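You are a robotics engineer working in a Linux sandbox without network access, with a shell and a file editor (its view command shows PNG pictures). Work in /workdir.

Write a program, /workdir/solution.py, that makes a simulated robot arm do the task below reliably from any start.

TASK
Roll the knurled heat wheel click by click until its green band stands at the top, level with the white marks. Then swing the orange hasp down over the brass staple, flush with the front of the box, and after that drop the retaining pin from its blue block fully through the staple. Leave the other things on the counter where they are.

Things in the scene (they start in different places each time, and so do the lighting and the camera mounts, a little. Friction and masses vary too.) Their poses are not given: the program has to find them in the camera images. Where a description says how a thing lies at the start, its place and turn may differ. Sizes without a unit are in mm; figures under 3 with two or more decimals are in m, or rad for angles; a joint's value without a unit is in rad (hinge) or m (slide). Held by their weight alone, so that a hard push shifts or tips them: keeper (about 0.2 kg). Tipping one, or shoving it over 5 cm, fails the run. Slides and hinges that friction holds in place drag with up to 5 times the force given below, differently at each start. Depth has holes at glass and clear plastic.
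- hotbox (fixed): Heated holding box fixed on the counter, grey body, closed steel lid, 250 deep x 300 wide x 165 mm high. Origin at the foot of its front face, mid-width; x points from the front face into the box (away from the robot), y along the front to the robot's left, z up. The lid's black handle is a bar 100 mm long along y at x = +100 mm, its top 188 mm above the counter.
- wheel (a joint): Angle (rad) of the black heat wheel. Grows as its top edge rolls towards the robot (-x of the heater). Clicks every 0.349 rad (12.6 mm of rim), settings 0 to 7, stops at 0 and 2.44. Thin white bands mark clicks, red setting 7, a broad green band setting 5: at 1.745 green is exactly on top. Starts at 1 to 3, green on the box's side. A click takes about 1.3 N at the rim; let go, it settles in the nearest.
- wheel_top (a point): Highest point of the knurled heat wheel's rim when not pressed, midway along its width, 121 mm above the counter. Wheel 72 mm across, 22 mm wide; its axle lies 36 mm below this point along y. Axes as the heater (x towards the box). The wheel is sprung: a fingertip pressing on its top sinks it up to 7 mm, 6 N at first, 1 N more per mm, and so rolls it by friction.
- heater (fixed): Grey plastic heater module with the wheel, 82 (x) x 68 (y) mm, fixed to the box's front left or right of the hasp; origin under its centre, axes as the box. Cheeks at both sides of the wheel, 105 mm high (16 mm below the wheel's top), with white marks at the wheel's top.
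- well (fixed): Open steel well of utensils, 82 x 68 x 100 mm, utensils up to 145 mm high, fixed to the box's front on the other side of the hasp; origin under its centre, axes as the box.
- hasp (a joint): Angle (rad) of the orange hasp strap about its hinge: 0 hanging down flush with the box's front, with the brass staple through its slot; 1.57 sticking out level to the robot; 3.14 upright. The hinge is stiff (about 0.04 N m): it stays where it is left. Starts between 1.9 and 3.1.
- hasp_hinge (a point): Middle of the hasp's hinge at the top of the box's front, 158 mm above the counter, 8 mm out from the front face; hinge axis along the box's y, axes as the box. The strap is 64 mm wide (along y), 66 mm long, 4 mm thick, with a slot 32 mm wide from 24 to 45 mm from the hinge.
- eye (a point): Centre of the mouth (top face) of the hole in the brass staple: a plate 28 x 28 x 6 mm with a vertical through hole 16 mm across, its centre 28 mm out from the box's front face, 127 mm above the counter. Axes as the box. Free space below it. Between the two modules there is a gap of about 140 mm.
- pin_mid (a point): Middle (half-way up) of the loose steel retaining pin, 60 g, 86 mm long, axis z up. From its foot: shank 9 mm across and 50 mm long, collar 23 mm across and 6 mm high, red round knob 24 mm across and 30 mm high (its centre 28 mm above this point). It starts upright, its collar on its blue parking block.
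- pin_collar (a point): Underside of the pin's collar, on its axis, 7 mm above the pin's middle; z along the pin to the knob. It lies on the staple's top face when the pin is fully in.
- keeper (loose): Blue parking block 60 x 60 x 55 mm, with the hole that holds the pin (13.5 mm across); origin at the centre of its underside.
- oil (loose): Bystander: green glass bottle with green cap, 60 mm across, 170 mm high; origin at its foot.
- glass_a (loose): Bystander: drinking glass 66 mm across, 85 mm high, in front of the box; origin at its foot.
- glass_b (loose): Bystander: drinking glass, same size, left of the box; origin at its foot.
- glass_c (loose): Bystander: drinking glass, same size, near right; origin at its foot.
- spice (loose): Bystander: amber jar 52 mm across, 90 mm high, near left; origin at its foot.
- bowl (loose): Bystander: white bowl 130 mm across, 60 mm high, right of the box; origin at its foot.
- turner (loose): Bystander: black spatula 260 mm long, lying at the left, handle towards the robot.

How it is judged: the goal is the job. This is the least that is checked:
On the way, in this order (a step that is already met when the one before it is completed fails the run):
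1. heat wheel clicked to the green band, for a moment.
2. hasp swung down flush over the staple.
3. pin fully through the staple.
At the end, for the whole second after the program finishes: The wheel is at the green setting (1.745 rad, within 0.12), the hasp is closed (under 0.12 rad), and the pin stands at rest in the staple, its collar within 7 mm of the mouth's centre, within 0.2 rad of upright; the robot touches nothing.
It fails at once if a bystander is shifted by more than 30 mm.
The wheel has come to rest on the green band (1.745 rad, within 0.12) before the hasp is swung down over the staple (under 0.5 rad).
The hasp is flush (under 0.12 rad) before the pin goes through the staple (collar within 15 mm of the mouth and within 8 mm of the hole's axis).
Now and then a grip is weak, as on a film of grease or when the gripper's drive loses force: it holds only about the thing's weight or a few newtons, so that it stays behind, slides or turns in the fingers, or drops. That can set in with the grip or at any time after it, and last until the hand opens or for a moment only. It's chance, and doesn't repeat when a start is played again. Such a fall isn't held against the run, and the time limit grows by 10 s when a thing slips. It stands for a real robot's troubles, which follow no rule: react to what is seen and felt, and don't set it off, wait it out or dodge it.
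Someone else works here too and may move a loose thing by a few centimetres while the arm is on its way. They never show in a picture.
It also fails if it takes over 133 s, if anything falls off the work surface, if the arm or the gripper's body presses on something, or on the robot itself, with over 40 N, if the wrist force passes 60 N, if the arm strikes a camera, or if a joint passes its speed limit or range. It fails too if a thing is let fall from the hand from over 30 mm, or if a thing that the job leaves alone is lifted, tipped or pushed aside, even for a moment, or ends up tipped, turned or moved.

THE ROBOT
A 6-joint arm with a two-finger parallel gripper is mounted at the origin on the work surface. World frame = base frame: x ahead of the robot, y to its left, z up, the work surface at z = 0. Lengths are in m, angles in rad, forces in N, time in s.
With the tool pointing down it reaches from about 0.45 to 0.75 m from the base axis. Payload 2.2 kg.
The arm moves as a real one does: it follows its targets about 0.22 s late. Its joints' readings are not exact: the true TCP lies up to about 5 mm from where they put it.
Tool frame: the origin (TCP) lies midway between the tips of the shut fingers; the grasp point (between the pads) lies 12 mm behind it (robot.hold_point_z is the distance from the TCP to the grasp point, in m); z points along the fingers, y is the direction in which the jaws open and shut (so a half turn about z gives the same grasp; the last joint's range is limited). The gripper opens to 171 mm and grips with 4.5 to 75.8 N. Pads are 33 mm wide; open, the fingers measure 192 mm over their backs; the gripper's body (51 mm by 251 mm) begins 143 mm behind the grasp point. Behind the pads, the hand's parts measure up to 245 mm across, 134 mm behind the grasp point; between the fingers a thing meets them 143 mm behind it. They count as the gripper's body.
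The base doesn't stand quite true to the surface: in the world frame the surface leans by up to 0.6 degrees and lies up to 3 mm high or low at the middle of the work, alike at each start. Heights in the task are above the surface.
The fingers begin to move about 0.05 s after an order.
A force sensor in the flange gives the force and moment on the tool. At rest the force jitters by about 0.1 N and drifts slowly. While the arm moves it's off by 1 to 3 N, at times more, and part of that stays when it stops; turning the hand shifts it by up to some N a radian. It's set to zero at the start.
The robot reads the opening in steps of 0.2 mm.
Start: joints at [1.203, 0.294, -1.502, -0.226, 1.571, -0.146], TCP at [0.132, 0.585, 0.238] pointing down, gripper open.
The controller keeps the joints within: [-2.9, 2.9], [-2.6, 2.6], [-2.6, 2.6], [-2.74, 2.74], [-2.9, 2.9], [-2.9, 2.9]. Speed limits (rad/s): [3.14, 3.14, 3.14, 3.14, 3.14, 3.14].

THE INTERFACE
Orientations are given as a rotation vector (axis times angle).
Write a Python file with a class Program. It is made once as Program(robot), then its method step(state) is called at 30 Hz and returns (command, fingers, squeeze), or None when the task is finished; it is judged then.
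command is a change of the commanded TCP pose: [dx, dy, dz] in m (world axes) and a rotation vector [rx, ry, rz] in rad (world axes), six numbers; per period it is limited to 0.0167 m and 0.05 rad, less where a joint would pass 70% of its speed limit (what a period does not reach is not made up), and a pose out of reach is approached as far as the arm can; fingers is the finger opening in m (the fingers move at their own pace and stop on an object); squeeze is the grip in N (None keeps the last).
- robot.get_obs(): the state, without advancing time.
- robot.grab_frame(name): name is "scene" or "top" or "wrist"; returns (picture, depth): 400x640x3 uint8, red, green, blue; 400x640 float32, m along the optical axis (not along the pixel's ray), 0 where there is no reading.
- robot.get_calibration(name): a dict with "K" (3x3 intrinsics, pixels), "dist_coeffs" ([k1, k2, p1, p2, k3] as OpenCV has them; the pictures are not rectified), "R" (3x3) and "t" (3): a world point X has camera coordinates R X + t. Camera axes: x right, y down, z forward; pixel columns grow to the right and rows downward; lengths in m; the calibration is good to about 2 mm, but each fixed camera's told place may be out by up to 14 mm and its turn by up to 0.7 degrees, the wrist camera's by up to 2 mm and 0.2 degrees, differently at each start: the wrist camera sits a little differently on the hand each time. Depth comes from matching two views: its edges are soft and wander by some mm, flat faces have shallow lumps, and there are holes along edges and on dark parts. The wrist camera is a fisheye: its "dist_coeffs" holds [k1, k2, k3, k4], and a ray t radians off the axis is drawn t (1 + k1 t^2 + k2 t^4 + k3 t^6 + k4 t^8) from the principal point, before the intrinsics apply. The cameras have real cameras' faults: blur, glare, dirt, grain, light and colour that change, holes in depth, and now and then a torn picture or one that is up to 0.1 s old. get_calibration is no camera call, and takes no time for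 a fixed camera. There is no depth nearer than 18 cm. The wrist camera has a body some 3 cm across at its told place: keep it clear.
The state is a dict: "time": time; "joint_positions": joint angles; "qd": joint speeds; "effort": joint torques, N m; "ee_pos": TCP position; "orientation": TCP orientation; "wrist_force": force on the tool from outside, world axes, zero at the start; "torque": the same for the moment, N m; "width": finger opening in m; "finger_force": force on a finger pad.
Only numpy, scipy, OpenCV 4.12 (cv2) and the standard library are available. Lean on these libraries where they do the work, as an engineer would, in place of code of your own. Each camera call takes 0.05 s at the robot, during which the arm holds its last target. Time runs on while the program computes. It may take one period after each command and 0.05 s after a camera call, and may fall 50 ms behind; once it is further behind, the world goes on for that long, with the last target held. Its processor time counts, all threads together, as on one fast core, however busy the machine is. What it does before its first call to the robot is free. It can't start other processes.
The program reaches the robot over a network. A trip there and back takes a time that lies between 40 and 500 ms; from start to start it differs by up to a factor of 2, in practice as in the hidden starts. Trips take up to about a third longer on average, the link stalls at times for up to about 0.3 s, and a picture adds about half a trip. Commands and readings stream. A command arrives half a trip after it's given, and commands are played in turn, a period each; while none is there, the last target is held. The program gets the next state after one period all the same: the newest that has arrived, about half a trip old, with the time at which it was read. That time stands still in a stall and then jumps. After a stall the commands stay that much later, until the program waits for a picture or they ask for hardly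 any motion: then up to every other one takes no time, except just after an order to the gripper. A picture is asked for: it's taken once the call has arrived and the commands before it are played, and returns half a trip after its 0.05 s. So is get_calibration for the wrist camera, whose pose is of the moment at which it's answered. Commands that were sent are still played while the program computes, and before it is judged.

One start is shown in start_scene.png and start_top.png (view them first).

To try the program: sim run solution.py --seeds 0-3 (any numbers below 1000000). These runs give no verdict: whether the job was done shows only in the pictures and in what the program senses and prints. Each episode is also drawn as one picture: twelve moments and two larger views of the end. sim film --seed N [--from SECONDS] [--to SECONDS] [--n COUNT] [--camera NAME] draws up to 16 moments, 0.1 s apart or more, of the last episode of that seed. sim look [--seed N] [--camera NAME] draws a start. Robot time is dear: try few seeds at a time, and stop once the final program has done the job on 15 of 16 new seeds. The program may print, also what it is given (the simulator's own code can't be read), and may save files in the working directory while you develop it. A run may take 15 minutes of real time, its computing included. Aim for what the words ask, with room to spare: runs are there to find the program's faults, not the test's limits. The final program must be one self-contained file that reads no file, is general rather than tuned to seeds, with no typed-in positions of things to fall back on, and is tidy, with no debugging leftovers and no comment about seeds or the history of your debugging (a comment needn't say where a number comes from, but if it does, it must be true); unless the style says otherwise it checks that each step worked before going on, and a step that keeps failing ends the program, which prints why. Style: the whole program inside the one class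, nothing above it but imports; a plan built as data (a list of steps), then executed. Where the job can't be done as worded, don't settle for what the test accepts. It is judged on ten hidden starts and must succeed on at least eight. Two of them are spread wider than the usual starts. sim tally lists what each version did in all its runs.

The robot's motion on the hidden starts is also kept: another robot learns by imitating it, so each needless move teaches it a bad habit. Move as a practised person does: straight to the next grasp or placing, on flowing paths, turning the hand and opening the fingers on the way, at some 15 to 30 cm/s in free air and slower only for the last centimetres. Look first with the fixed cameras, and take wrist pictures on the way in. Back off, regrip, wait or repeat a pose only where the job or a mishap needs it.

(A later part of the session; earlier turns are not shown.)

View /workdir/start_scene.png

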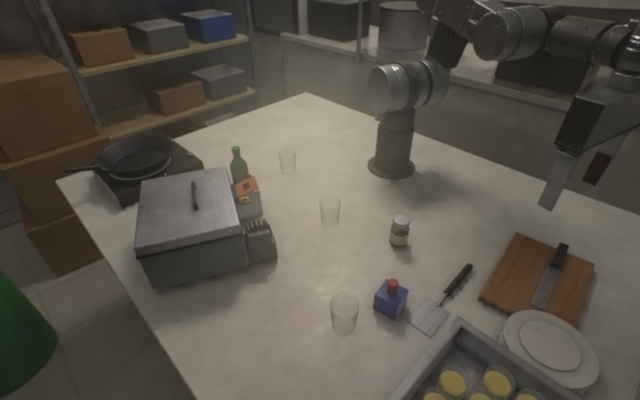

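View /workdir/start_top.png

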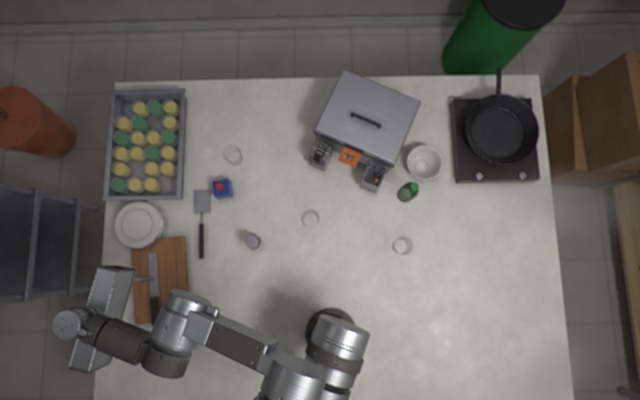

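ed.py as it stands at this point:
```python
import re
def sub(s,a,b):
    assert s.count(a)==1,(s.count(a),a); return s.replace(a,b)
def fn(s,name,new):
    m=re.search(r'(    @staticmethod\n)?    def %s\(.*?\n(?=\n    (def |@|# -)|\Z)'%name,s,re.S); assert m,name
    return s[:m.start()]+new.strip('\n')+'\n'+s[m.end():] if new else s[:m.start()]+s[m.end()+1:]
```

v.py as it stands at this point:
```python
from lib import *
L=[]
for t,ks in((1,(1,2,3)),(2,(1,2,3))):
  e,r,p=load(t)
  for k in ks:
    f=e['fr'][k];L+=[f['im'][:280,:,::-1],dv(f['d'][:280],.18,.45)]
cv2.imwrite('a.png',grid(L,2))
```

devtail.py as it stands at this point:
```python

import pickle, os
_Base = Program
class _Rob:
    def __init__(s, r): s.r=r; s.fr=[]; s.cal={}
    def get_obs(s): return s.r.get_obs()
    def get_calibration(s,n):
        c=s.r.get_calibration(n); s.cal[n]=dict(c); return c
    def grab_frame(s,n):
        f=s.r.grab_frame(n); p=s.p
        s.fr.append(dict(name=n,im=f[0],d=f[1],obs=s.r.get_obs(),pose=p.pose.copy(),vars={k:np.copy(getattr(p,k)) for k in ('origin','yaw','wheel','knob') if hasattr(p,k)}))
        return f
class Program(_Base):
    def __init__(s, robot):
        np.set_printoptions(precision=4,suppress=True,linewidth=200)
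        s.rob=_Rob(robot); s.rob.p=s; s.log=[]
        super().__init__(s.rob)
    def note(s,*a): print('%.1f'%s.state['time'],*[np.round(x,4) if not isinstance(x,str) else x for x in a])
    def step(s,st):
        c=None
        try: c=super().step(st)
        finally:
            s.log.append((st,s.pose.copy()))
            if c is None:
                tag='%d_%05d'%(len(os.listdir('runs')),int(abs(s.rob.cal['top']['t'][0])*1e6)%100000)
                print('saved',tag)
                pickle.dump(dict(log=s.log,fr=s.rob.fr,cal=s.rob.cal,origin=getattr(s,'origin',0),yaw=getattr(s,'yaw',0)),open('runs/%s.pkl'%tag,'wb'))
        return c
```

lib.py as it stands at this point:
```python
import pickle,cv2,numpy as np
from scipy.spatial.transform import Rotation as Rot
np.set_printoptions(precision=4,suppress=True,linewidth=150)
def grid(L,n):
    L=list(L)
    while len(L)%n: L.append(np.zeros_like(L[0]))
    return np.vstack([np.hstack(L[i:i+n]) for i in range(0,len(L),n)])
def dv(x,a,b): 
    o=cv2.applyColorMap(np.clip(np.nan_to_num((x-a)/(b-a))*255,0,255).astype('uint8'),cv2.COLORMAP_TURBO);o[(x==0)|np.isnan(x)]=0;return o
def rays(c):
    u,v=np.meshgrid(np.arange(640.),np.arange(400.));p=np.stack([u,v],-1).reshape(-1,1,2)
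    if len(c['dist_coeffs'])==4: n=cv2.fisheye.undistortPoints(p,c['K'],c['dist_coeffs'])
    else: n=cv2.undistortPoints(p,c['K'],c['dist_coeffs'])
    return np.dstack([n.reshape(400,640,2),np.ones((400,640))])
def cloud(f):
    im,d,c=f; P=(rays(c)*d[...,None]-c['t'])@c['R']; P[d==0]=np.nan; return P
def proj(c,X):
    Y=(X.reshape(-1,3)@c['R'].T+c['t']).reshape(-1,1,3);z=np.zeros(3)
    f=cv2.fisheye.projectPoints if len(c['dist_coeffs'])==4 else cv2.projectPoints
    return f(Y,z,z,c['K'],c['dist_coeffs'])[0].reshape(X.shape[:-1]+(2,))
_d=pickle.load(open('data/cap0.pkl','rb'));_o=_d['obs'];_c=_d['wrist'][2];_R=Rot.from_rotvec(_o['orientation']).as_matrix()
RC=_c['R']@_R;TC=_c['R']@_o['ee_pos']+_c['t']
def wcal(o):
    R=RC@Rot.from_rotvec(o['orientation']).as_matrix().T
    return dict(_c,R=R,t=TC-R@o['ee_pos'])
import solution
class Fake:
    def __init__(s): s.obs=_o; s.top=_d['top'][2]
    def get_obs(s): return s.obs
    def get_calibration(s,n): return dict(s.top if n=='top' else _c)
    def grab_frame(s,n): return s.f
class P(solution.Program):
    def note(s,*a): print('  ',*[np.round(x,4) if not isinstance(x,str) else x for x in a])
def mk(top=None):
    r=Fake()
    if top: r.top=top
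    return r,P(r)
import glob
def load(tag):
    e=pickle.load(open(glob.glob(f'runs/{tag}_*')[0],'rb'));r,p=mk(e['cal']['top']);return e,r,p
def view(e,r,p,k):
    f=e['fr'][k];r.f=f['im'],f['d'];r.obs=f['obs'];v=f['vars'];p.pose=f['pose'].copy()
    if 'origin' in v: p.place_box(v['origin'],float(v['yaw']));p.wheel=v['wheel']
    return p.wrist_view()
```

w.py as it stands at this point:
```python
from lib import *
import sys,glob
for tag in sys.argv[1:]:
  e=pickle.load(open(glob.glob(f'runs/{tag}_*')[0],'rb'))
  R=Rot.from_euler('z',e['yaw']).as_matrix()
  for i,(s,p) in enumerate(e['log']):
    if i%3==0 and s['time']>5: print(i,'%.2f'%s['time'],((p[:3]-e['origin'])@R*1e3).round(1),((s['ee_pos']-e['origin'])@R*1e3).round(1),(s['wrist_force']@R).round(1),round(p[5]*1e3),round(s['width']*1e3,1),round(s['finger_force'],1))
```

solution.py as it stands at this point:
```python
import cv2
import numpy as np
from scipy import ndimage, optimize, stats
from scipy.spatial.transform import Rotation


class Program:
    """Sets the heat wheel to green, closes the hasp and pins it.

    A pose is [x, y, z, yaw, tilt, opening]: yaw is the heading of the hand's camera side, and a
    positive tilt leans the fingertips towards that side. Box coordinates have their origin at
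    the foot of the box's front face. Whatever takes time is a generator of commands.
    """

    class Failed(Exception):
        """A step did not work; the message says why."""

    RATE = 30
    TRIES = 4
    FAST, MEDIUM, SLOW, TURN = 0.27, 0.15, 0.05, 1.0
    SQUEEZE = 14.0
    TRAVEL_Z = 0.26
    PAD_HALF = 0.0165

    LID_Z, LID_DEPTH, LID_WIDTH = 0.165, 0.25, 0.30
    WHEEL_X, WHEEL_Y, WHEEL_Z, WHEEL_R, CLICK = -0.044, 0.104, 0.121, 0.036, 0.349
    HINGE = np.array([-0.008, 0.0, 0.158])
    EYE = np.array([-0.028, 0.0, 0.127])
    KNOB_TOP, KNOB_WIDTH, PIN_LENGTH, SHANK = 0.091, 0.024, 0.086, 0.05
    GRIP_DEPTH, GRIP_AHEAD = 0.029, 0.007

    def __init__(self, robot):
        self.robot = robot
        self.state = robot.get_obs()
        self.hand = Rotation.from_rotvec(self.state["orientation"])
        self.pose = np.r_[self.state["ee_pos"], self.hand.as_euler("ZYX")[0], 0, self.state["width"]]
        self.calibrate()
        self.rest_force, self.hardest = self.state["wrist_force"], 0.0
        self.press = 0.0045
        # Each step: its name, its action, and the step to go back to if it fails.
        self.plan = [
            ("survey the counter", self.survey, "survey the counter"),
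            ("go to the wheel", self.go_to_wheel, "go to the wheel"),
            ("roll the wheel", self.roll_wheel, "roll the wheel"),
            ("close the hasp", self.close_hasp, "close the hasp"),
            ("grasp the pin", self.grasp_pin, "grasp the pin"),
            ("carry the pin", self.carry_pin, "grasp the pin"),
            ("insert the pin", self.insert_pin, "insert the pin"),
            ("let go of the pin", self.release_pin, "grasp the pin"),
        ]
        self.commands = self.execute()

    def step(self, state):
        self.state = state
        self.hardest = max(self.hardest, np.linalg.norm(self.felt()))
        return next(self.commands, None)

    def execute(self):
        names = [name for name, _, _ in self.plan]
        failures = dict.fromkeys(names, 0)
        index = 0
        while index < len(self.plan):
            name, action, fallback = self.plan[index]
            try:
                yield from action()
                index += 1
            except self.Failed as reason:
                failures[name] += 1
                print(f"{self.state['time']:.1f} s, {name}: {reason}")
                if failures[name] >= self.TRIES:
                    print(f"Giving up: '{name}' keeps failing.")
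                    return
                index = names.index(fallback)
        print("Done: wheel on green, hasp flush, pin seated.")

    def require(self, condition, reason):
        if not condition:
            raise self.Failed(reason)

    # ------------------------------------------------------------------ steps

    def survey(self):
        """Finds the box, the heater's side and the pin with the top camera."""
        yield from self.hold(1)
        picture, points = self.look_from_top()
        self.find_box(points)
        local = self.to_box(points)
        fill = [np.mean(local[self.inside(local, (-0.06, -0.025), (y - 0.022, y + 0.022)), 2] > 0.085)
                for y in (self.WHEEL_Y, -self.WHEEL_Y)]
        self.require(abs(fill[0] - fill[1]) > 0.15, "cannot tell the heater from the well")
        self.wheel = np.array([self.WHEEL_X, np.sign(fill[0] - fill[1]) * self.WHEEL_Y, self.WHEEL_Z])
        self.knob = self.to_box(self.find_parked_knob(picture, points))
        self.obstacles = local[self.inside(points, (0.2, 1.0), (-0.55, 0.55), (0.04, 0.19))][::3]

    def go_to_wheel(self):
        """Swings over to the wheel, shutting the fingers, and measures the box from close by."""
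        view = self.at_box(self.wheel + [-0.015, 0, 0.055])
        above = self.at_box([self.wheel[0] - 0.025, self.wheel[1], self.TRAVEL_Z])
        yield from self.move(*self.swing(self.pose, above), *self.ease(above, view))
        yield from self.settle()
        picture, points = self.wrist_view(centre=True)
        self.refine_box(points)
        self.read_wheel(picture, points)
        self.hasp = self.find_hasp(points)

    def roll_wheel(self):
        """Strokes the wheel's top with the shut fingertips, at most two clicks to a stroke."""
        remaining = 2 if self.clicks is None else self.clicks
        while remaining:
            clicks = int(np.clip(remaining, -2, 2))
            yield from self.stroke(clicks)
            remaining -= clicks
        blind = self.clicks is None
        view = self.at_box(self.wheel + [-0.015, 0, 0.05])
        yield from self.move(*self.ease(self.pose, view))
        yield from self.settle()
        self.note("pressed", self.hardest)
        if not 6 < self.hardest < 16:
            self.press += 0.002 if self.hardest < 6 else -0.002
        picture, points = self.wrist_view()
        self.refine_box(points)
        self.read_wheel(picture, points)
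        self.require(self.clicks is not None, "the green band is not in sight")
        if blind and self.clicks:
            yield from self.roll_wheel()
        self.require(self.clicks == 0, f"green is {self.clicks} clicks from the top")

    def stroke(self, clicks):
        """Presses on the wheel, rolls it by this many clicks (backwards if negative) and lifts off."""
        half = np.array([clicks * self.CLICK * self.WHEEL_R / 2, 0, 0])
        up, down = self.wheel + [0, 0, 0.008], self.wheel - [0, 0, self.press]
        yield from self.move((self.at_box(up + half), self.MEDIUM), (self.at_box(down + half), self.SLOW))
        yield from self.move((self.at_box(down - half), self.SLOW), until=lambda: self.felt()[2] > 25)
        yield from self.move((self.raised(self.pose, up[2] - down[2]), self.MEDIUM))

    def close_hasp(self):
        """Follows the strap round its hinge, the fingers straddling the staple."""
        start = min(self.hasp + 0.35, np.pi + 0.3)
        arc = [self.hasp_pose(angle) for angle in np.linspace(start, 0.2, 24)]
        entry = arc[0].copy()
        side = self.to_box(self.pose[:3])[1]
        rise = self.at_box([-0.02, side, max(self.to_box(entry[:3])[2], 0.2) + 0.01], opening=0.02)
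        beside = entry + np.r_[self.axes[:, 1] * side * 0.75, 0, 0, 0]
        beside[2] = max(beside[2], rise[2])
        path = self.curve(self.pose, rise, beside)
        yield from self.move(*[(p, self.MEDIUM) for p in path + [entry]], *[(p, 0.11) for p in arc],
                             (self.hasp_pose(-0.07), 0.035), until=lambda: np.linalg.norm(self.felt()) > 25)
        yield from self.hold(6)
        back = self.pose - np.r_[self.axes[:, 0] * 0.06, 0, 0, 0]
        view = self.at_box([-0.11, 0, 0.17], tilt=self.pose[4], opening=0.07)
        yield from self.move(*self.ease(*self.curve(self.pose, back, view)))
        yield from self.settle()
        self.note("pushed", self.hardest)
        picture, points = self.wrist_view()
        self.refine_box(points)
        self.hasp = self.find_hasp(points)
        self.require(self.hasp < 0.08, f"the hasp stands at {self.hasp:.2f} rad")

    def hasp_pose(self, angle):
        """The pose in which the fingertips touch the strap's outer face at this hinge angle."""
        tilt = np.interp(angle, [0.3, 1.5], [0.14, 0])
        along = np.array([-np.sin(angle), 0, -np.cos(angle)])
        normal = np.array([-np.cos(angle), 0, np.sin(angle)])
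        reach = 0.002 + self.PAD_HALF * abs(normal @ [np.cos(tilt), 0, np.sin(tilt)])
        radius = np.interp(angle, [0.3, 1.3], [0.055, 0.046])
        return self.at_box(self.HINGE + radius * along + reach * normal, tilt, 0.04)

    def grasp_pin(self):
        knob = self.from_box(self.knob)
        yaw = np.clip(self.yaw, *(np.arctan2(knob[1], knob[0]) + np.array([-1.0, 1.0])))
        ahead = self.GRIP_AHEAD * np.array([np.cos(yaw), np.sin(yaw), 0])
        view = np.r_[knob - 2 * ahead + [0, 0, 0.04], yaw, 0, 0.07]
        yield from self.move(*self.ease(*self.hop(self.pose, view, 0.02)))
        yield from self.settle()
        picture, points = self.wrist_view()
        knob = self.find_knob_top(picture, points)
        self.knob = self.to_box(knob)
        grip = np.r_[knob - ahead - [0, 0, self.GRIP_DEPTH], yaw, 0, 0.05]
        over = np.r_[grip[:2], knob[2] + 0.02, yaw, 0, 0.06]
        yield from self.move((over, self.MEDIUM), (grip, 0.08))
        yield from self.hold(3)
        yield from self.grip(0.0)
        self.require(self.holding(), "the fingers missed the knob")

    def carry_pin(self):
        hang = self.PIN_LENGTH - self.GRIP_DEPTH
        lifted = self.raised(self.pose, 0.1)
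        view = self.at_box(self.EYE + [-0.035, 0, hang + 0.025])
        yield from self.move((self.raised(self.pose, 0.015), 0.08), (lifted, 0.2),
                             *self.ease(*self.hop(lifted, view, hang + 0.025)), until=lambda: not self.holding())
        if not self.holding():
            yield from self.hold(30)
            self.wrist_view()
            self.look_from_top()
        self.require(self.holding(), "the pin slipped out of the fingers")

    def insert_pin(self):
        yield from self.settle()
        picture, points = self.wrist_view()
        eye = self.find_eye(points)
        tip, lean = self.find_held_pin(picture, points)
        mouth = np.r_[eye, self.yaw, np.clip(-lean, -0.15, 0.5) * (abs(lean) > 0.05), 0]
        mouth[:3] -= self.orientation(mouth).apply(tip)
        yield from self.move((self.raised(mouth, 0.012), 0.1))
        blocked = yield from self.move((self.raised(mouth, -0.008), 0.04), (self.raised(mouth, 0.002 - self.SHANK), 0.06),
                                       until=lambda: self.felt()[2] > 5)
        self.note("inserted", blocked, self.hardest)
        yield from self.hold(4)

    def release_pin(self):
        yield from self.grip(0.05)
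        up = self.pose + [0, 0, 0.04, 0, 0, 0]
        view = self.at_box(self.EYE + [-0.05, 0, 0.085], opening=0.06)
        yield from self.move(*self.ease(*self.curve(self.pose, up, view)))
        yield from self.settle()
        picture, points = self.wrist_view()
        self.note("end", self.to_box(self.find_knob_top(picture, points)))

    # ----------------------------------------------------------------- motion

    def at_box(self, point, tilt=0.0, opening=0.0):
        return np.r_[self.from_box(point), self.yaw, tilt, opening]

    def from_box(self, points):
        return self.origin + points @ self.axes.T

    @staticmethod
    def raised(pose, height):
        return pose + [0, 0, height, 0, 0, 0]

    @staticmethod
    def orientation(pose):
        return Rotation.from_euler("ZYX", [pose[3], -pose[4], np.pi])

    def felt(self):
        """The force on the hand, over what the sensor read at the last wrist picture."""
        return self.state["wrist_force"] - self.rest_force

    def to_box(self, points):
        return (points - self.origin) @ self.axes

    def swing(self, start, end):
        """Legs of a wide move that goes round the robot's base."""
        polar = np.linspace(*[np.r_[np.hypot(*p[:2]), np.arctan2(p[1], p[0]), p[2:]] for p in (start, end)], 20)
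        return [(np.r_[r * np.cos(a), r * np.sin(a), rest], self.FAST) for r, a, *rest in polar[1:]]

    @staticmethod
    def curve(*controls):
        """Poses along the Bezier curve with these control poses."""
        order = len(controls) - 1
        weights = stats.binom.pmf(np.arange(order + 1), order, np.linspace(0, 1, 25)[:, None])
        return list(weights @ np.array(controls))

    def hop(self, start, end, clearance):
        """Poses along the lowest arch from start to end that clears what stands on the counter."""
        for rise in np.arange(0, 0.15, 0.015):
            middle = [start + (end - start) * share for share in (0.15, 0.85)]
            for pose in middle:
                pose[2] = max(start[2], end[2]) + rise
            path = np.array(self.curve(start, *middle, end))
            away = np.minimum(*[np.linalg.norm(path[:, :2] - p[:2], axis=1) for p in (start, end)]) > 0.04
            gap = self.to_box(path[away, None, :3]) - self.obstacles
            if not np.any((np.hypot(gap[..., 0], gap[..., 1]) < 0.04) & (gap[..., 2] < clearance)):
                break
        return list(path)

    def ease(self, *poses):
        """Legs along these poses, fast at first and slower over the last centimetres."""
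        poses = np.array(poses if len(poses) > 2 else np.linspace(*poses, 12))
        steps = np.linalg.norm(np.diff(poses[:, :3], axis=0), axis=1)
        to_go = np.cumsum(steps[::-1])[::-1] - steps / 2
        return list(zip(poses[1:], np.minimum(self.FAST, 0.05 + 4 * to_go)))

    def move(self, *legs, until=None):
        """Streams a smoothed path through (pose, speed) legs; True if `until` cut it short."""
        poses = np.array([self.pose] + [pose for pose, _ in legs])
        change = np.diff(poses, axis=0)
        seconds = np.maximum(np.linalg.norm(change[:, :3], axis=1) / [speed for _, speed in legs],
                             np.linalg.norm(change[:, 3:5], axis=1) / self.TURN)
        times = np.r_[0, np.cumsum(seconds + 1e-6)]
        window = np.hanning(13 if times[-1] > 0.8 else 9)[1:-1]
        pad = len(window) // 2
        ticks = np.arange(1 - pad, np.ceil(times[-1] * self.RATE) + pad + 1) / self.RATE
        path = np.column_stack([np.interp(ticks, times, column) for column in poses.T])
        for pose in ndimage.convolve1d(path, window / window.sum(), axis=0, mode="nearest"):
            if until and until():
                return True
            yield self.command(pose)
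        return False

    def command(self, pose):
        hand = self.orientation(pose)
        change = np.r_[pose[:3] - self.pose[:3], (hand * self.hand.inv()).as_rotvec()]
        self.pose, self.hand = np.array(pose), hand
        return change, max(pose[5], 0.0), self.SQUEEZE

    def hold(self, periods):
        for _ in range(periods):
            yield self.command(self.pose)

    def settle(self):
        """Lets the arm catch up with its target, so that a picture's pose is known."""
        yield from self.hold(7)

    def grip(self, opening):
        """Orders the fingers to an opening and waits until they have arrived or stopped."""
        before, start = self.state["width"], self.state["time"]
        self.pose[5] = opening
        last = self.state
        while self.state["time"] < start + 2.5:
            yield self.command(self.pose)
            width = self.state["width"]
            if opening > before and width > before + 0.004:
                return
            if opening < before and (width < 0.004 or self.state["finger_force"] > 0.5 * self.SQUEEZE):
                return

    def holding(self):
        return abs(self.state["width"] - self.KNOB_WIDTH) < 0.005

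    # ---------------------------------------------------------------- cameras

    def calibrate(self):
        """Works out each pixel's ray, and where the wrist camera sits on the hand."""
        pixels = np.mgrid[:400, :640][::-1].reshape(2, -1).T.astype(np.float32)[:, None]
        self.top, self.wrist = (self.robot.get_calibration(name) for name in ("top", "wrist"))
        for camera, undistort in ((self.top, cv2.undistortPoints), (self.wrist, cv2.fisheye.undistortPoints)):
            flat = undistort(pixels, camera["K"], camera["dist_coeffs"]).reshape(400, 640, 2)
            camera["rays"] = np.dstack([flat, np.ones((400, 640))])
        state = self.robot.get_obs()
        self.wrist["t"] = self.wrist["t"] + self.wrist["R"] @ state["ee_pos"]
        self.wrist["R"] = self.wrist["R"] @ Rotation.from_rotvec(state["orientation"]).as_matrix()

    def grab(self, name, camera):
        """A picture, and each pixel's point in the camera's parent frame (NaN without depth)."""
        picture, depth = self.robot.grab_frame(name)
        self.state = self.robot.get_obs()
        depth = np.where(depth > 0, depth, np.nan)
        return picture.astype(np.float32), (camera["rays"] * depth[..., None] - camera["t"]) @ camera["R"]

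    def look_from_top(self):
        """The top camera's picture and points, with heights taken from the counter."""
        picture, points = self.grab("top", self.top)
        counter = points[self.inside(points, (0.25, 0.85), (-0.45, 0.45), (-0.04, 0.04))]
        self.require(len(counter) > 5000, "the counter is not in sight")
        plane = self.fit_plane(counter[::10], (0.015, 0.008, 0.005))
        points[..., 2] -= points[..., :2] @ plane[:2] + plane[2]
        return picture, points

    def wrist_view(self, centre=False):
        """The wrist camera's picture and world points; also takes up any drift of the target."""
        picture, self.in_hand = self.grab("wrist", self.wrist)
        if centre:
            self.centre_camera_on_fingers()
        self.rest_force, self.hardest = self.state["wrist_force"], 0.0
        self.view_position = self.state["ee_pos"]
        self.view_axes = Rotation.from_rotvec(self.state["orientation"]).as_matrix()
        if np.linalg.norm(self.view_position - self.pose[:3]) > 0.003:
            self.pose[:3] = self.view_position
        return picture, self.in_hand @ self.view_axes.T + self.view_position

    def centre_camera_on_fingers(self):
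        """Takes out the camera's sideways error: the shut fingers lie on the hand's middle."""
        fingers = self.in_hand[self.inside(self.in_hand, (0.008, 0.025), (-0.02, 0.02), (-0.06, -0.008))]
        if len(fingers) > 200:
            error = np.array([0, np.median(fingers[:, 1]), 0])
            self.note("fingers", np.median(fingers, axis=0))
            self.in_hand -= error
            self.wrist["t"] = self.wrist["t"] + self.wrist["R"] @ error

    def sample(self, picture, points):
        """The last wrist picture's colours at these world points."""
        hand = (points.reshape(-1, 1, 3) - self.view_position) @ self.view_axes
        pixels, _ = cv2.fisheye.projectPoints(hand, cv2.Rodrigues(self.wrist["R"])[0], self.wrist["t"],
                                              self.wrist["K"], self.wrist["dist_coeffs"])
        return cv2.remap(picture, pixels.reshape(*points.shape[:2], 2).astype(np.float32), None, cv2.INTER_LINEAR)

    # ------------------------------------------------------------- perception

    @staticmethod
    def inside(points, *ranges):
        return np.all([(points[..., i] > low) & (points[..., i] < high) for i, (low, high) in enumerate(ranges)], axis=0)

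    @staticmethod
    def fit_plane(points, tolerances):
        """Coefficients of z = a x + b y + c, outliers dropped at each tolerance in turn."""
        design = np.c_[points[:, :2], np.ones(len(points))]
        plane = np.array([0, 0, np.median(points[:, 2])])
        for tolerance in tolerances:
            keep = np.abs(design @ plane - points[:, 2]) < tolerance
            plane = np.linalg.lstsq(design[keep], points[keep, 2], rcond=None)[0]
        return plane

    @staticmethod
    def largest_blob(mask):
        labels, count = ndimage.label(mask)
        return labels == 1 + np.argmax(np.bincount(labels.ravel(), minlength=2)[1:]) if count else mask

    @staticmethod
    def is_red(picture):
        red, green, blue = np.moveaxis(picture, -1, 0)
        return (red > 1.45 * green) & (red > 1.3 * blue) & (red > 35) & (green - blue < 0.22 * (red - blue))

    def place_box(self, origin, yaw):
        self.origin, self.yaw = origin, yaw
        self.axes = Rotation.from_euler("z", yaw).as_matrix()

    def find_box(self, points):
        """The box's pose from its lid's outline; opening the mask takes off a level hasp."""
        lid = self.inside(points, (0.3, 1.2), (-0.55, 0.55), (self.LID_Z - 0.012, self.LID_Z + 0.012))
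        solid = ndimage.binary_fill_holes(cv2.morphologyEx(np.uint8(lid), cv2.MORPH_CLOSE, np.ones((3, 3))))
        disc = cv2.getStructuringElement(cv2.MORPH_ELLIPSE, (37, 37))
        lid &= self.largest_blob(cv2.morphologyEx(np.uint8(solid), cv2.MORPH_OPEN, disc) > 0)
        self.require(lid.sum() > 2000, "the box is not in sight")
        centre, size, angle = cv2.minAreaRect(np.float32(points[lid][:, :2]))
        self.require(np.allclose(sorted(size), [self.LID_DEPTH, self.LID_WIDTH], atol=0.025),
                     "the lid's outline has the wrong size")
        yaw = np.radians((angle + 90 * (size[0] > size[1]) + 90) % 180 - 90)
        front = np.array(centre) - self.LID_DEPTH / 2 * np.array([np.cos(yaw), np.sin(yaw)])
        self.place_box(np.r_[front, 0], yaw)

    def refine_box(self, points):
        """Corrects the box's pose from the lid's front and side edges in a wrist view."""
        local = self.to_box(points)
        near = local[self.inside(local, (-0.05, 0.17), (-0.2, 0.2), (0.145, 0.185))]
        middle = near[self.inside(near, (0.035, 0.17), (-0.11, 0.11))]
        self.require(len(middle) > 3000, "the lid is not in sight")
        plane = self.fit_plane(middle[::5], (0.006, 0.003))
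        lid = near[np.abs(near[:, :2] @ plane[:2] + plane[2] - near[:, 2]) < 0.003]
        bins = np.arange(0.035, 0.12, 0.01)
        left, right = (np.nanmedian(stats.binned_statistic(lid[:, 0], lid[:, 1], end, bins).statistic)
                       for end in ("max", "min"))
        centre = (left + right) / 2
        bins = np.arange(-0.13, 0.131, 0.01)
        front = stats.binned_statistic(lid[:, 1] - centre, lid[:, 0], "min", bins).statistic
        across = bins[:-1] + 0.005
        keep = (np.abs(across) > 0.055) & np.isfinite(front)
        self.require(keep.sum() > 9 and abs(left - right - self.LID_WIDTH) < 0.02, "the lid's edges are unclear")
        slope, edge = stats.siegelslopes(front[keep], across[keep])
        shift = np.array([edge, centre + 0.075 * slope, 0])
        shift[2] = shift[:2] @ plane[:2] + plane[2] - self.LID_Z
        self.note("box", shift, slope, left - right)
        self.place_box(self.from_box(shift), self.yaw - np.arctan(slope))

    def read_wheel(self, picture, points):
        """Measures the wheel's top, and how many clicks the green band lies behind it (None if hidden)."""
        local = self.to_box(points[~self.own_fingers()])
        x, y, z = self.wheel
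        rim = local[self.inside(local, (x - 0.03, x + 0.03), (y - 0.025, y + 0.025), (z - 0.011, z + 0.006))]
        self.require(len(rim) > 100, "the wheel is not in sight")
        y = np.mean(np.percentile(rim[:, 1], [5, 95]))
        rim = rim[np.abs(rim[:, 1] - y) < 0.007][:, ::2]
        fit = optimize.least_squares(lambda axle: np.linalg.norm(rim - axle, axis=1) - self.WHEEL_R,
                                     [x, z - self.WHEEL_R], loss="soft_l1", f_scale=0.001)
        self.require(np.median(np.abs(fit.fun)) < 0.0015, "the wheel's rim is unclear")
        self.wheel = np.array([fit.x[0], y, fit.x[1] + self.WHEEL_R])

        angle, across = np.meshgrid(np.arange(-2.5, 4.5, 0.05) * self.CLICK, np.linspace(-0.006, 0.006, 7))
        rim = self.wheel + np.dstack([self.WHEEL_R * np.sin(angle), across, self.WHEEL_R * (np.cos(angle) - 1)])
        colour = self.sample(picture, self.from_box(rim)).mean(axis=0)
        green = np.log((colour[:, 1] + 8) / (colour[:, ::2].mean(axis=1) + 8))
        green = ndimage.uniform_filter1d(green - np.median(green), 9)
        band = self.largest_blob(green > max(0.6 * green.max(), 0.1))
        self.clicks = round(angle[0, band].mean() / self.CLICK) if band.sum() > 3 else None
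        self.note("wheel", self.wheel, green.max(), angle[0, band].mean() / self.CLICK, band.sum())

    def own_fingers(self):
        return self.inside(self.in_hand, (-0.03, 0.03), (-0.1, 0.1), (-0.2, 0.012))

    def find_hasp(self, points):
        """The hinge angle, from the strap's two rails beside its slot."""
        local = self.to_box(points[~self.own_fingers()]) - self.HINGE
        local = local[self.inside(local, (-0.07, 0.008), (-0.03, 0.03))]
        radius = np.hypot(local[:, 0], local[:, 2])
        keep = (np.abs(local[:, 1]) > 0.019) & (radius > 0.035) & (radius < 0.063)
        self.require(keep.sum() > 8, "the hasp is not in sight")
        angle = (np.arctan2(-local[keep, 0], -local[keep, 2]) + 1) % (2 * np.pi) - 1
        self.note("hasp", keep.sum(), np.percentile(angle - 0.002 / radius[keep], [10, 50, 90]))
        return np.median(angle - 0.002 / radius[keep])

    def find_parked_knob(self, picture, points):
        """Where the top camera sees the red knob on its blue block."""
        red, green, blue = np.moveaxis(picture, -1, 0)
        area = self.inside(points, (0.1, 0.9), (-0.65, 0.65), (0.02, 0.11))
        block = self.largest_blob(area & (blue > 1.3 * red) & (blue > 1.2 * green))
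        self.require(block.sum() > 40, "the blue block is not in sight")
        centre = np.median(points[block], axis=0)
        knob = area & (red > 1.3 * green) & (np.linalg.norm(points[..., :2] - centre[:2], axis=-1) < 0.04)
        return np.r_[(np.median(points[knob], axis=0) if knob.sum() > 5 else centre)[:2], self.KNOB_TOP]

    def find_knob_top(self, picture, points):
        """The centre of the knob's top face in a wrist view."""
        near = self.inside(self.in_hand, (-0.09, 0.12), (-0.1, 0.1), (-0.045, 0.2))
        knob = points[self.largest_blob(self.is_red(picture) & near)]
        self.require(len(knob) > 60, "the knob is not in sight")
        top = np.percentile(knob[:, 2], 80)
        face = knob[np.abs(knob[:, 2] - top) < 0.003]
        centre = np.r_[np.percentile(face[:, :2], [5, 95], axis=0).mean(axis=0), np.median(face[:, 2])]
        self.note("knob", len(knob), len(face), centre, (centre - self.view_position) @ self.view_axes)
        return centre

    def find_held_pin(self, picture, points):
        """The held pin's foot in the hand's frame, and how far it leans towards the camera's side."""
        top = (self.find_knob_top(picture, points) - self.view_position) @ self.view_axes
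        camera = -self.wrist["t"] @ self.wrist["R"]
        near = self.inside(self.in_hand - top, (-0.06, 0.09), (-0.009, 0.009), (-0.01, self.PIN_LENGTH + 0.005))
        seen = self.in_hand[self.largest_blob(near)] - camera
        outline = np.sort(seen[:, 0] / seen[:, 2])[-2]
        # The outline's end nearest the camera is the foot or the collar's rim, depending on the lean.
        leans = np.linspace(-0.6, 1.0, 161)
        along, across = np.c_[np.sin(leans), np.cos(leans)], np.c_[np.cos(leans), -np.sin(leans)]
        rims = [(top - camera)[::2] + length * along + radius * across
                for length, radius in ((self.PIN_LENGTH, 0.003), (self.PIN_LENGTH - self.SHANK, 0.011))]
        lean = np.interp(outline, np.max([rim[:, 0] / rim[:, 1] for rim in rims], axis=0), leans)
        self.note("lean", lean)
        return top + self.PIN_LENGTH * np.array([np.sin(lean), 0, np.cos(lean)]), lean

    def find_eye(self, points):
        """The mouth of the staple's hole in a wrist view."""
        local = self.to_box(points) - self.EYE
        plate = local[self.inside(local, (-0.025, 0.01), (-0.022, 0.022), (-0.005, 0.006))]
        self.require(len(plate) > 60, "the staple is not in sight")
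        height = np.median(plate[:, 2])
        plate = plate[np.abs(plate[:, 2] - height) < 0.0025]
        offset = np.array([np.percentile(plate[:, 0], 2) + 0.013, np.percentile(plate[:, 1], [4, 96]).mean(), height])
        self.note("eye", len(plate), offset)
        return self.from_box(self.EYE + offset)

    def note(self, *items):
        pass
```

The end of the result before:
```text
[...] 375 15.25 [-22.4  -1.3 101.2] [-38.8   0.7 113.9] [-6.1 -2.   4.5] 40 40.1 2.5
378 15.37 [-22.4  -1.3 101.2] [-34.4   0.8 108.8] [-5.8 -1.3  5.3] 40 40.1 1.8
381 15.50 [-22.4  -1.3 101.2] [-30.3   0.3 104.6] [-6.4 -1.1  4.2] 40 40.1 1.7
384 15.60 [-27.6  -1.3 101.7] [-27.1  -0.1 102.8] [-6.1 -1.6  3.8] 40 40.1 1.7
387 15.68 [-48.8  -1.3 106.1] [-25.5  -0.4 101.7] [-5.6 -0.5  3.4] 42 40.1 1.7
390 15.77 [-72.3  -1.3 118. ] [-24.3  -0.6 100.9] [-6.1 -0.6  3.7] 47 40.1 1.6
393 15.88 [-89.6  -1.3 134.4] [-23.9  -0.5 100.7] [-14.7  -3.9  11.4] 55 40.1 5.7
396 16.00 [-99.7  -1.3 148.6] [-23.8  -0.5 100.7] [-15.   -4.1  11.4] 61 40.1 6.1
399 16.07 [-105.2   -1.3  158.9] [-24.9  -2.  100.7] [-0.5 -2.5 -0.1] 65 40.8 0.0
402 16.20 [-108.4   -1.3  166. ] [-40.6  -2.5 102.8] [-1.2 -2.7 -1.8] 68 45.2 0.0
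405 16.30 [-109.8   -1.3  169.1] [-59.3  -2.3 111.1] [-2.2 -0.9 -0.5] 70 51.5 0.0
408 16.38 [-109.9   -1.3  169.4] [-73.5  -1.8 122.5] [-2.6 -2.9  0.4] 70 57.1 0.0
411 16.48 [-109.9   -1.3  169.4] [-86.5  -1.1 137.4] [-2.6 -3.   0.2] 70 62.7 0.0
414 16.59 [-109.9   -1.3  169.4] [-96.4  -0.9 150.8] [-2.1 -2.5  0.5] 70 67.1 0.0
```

```bash
cd /workdir; cat > e2.py <<'E'
from ed import *
s=open('solution.py').read()
s=fn(s,'centre_camera_on_fingers','''
    def centre_camera_on_fingers(self):
        """Takes out the error in the camera's told place, using the near edge of the shut fingers."""
        edge = self.in_hand[self.inside(self.in_hand, (0.008, 0.025), (-0.02, 0.02), (-0.06, -0.008))]
        self.require(len(edge) > 200, "the fingers are not in sight")
        error = np.median(edge, axis=0) * [1, 1, 0] - [self.FINGER_EDGE, 0, 0]
        self.note("fingers", error)
        self.in_hand -= error
        self.wrist["t"] = self.wrist["t"] + self.wrist["R"] @ error
''')
s=sub(s,"PAD_HALF = 0.0165","PAD_HALF, FINGER_EDGE = 0.0165, 0.0155")
s=sub(s,"self.hasp_pose(-0.07), 0.035","self.hasp_pose(-self.overtravel), 0.03")
s=sub(s,"        self.press = 0.0045\n","        self.press, self.overtravel = 0.0045, 0.015\n")
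s=sub(s,"""        self.require(self.hasp < 0.08,""","""        if self.hasp < 0.2:
            self.overtravel += 0.025
        self.require(self.hasp < 0.07,""")
s=fn(s,'refine_box','''
    def refine_box(self, points):
        """Corrects the box's pose from the lid's front and side edges in a wrist view."""
        local = self.to_box(points)
        middle = local[self.inside(local, (0.035, 0.17), (-0.11, 0.11), (0.145, 0.185))]
        self.require(len(middle) > 3000, "the lid is not in sight")
        plane = self.fit_plane(middle[::5], (0.006, 0.003))
        level = np.abs(local[..., :2] @ plane[:2] + plane[2] - local[..., 2]) < 0.003
        level &= self.inside(local, (-0.05, 0.17), (-0.2, 0.2))
        solid = cv2.morphologyEx(np.uint8(level | np.isnan(local[..., 0])), cv2.MORPH_OPEN, np.ones((7, 7)))
        lid = local[self.largest_blob(level & (solid > 0))]

        def edge(along, out, end, places):
            """Slope and offset of the line through the lid's outermost points at these places."""
            ends = np.array([(place, end(out[strip])) for place in places
                             if (strip := np.abs(along - place) < 0.005).any()])
            self.require(len(ends) > 0.6 * len(places), "the lid's edges are not in sight")
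            return stats.siegelslopes(ends[:, 1], ends[:, 0])

        left, right = (edge(lid[:, 0], lid[:, 1], end, np.arange(0.035, 0.14, 0.01)) for end in (np.max, np.min))
        turn, centre = np.mean([left, right], axis=0)
        beside_hinge = np.outer([-1, 1], np.arange(0.06, 0.135, 0.01)).ravel()
        slope, front = edge(lid[:, 1] - centre, lid[:, 0], np.min, beside_hinge)
        width = (left[1] - right[1]) + 0.085 * (left[0] - right[0])
        self.require(abs(width - self.LID_WIDTH) < 0.015 and abs(turn + slope) < 0.04, "the lid's edges are unclear")
        shift = np.array([front, centre + 0.085 * (turn + slope) - front * slope, 0])
        shift[2] = shift[:2] @ plane[:2] + plane[2] - self.LID_Z
        self.note("box", shift, slope, turn, width)
        self.place_box(self.from_box(shift), self.yaw - np.arctan(slope))
''')
s=fn(s,'is_red','''
    @staticmethod
    def is_blue(picture):
        red, green, blue = np.moveaxis(picture, -1, 0)
        return (blue > 1.3 * red + 3) & (blue > 1.2 * green)
''')
s=fn(s,'find_parked_knob','''
    def find_block(self, picture, points):
        """The middle of the blue block's top face."""
        block = points[self.largest_blob(self.is_blue(picture) & self.inside(points, (0.1, 0.9), (-0.65, 0.65), (0.02, 0.08)))]
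        self.require(len(block) > 40, "the blue block is not in sight")
        top = np.percentile(block[:, 2], 70)
        return np.r_[cv2.minAreaRect(np.float32(block[np.abs(block[:, 2] - top) < 0.008, :2]))[0], top]
''')
s=sub(s,"self.knob = self.to_box(self.find_parked_knob(picture, points))","self.knob = self.to_box(self.find_block(picture, points) + [0, 0, self.KNOB_HEIGHT])")
s=sub(s,"KNOB_TOP, KNOB_WIDTH, PIN_LENGTH, SHANK = 0.091,","KNOB_HEIGHT, KNOB_WIDTH, PIN_LENGTH, SHANK = 0.036,")
s=fn(s,'find_knob_top','''
    def find_knob(self, points, seat, radius):
        """The centre of the knob's top face if the pin stands on this seat in a wrist view, else None."""
        offset = points - seat - [0, 0, self.KNOB_HEIGHT]
        near = (np.hypot(offset[..., 0], offset[..., 1]) < radius) & (np.abs(offset[..., 2]) < 0.005)
        face = points[self.largest_blob(near & ~self.own_fingers())]
        if len(face) < 100:
            return None
        height = np.median(face[:, 2])
        face = face[np.abs(face[:, 2] - height) < 0.0025]
        self.note("knob", len(face), np.percentile(face[:, :2], [5, 95], axis=0).mean(axis=0) - seat[:2], height - seat[2])
        return np.r_[np.percentile(face[:, :2], [5, 95], axis=0).mean(axis=0), height]
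''')
s=sub(s,"        knob = self.find_knob_top(picture, points)\n","        knob = self.find_knob(points, self.find_block(picture, points), 0.03)\n        self.require(knob is not None, \"the pin is not in its block\")\n")
s=sub(s,"""self.note("end", self.to_box(self.find_knob_top(picture, points)))""","""self.require(self.find_knob(points, self.eye, 0.014) is not None, "the pin is not seated")""")
s=sub(s,"eye = self.find_eye(points)","eye = self.eye = self.find_eye(points)")
s=sub(s,"self.find_held_pin(picture, points)","self.find_held_pin()")
s=fn(s,'find_held_pin','''
    def find_held_pin(self):
        """The held pin's foot in the hand's frame, and how far it leans towards the camera's side."""
        between = self.inside(self.in_hand, (-0.035, 0.045), (-0.006, 0.006), (-0.055, 0.012))
        self.require(between.sum() > 100, "the pin is not in sight")
        face = self.in_hand[between]
        plane = self.fit_plane(face[face[:, 2] < np.percentile(face[:, 2], 60)], (0.004, 0.002, 0.0015))
        face = face[np.abs(face[:, :2] @ plane[:2] + plane[2] - face[:, 2]) < 0.002]
        x = np.percentile(face[:, 0], [3, 97]).mean()
        top = np.array([x, 0, plane[0] * x + plane[2]])

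        offset = self.in_hand - top
        near = (np.linalg.norm(offset, axis=-1) < self.PIN_LENGTH + 0.005) & (np.abs(offset[..., 1]) < 0.009)
        labels, _ = ndimage.label(cv2.morphologyEx(np.uint8(near), cv2.MORPH_CLOSE, np.ones((3, 3))))
        camera = -self.wrist["t"] @ self.wrist["R"]
        seen = self.in_hand[near & (labels == np.median(labels[between]))] - camera
        outline = np.sort(seen[:, 0] / seen[:, 2])[-2]
        # The outline's end nearest the camera is the foot or the collar's rim, depending on the lean.
        leans = np.linspace(-0.6, 1.0, 161)
        along, across = np.c_[np.sin(leans), np.cos(leans)], np.c_[np.cos(leans), -np.sin(leans)]
        rims = [(top - camera)[::2] + length * along + radius * across
                for length, radius in ((self.PIN_LENGTH, 0.003), (self.PIN_LENGTH - self.SHANK, 0.011))]
        lean = np.interp(outline, np.max([rim[:, 0] / rim[:, 1] for rim in rims], axis=0), leans)
        self.note("lean", top, lean, -plane[0])
        return top + self.PIN_LENGTH * np.array([np.sin(lean), 0, np.cos(lean)]), lean
''')
s=sub(s,"angle[0, band].mean() / self.CLICK, band.sum())","angle[0, band].sum() / max(band.sum(), 1) / self.CLICK, band.sum())")
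open('solution.py','w').write(s)
d=open('devtail.py').read()
d=sub(d,"np.round(x,4) if not isinstance(x,str) else x","np.round(x,4) if not isinstance(x,(str,bool,np.bool_,type(None))) else x")
d=sub(d,"        return f\n","        s.p.dump('fr',s.fr[-1]); s.p.dump('cal',s.cal)\n        return f\n")
d=sub(d,"s.log=[]\n","s.out=None\n")
d=d[:d.index("    def step(s,st)")]+'''    def dump(s,k,v):
        if s.out is None:
            tag='%05d'%(int(abs(s.rob.cal['top']['t'][0])*1e6)%100000); print('log',tag); s.out=open('runs/%s_.pk'%tag,'wb')
        pickle.dump((k,v),s.out); s.out.flush()
    def step(s,st):
        c=super().step(st)
        s.dump('log',(st,s.pose.copy()))
        return c
'''
open('devtail.py','w').write(d)
l=open('lib.py').read()
l=sub(l,"    e=pickle.load(open(glob.glob(f'runs/{tag}_*')[0],'rb'));r,p","    e=rd(tag);r,p")
l+='''
def rd(tag):
    n=glob.glob(f'runs/{tag}_*')[0];f=open(n,'rb')
    if n.endswith('pkl'): return pickle.load(f)
    e=dict(fr=[],log=[])
    try:
        while 1:
            k,v=pickle.load(f)
            if k=='cal': e[k]=v
            else: e[k].append(v)
    except EOFError: pass
    v=e['fr'][-1]['vars'];e['origin']=v.get('origin');e['yaw']=float(v.get('yaw',0));return e
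'''
open('lib.py','w').write(l)
for n in('w.py','f.py'):
    t=open(n).read().replace("pickle.load(open(glob.glob(f'runs/{tag}_*')[0],'rb'))","rd(tag)");open(n,'w').write(t)
E
python3 e2.py; cat > v.py <<'E'
from lib import *
for t in (0,1,2):
  e,r,p=load(t);print('run',t)
  r.f=e['fr'][0]['im'],e['fr'][0]['d'];list(p.survey());print(p.from_box(p.knob))
  for k in range(1,len(e['fr'])):
    pic,pts=view(e,r,p,k);w=r.obs['width'];print(k,round(w,3))
    if k==1:p.centre_camera_on_fingers()
    if w<.005 or abs(e['fr'][k]['pose'][4]-.14)<.02: p.refine_box(pts);print('     ',p.origin,p.yaw)
    elif w<.03: p.find_held_pin();eye=p.find_eye(pts)
    elif w<.065: p.find_knob(pts,eye,.014)
    else: print(p.find_knob(pts,p.find_block(pic,pts),.03))
E
python3 v.py
```

```text
run 0
[0.5358 0.3256 0.0913]
1 0.0
   fingers [-0.0008 -0.0002 -0.    ]
   box [ 0.02   -0.0231  0.0029] 0.0046 -0.0054 0.2926
      [0.7009 0.0221 0.0029] -0.07841284056265818
2 0.0
   box [ 0.004  -0.0013  0.0017] 0.0003 -0.0029 0.2927
      [0.702  0.0207 0.0046] -0.07693964410006227
3 0.07
   box [0.0036 0.0006 0.0005] -0.0041 -0.0039 0.2917
      [0.7018 0.0219 0.005 ] -0.07885474932814898
4 0.07
   knob 324 [-0.0017  0.    ] 0.0354
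[0.5494 0.3041 0.0973]
5 0.024
   lean [ 0.0088  0.     -0.0297] -0.0349 -0.0032
   eye 151 [ 0.004   0.0001 -0.0015]
6 0.024
   lean [ 0.0086  0.     -0.0296] -0.0324 -0.0013
   eye 81 [0.0061 0.0003 0.0004]
7 0.06
   knob 309 [-0.0026  0.0003] 0.0359
run 1
[ 0.509  -0.1932  0.0917]
1 0.0
   fingers [ 0.0003  0.0011 -0.    ]
   box [ 0.0167 -0.0065  0.0005] -0.0234 0.0346 0.2923
      [ 0.6731 -0.012   0.0005] 0.2439051948863892
2 0.0
   box [0.0003 0.0004 0.0028] -0.0009 -0.0019 0.2923
      [ 0.6728 -0.0111  0.0032] 0.2456428585677144
3 0.07
   box [ 0.0028  0.0029 -0.0021] 0.0573 -0.0628 0.2933
      [ 0.6705 -0.0125  0.001 ] 0.23975870137876992
4 0.07
   knob 311 [-0.0001  0.0002] 0.0356
[ 0.52   -0.1995  0.0894]
5 0.024
   lean [ 0.0081  0.     -0.0294] -0.0258 -0.0009
   eye 196 [ 0.0005  0.     -0.0004]
run 2
[ 0.4645 -0.4073  0.0911]
1 0.0
   fingers [-0.0013  0.0017 -0.    ]
   box [-0.003  -0.0147  0.0001] -0.0062 0.0043 0.2931
      [0.5421 0.0156 0.0001] -0.48142847136216477
2 0.0
   box [ 0.0015 -0.0004  0.0025] -0.0012 0.0048 0.293
      [0.5442 0.0162 0.0026] -0.48196352084011873
3 0.0
   box [ 0.0025 -0.0013 -0.0001] -0.0158 0.0051 0.2925
      [0.544  0.0159 0.0024] -0.48210572181821615
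4 0.07
   box [0.0019 0.0016 0.0009] -0.0027 -0.0132 0.2917
      [0.5452 0.0177 0.0033] -0.48165513057738124
5 0.07
   knob 318 [ 0.     -0.0003] 0.0354
[ 0.4513 -0.4191  0.0891]
6 0.024
   lean [ 0.0074  0.     -0.0296] -0.0417 0.003
   eye 185 [ 0.001   0.0008 -0.0014]
```

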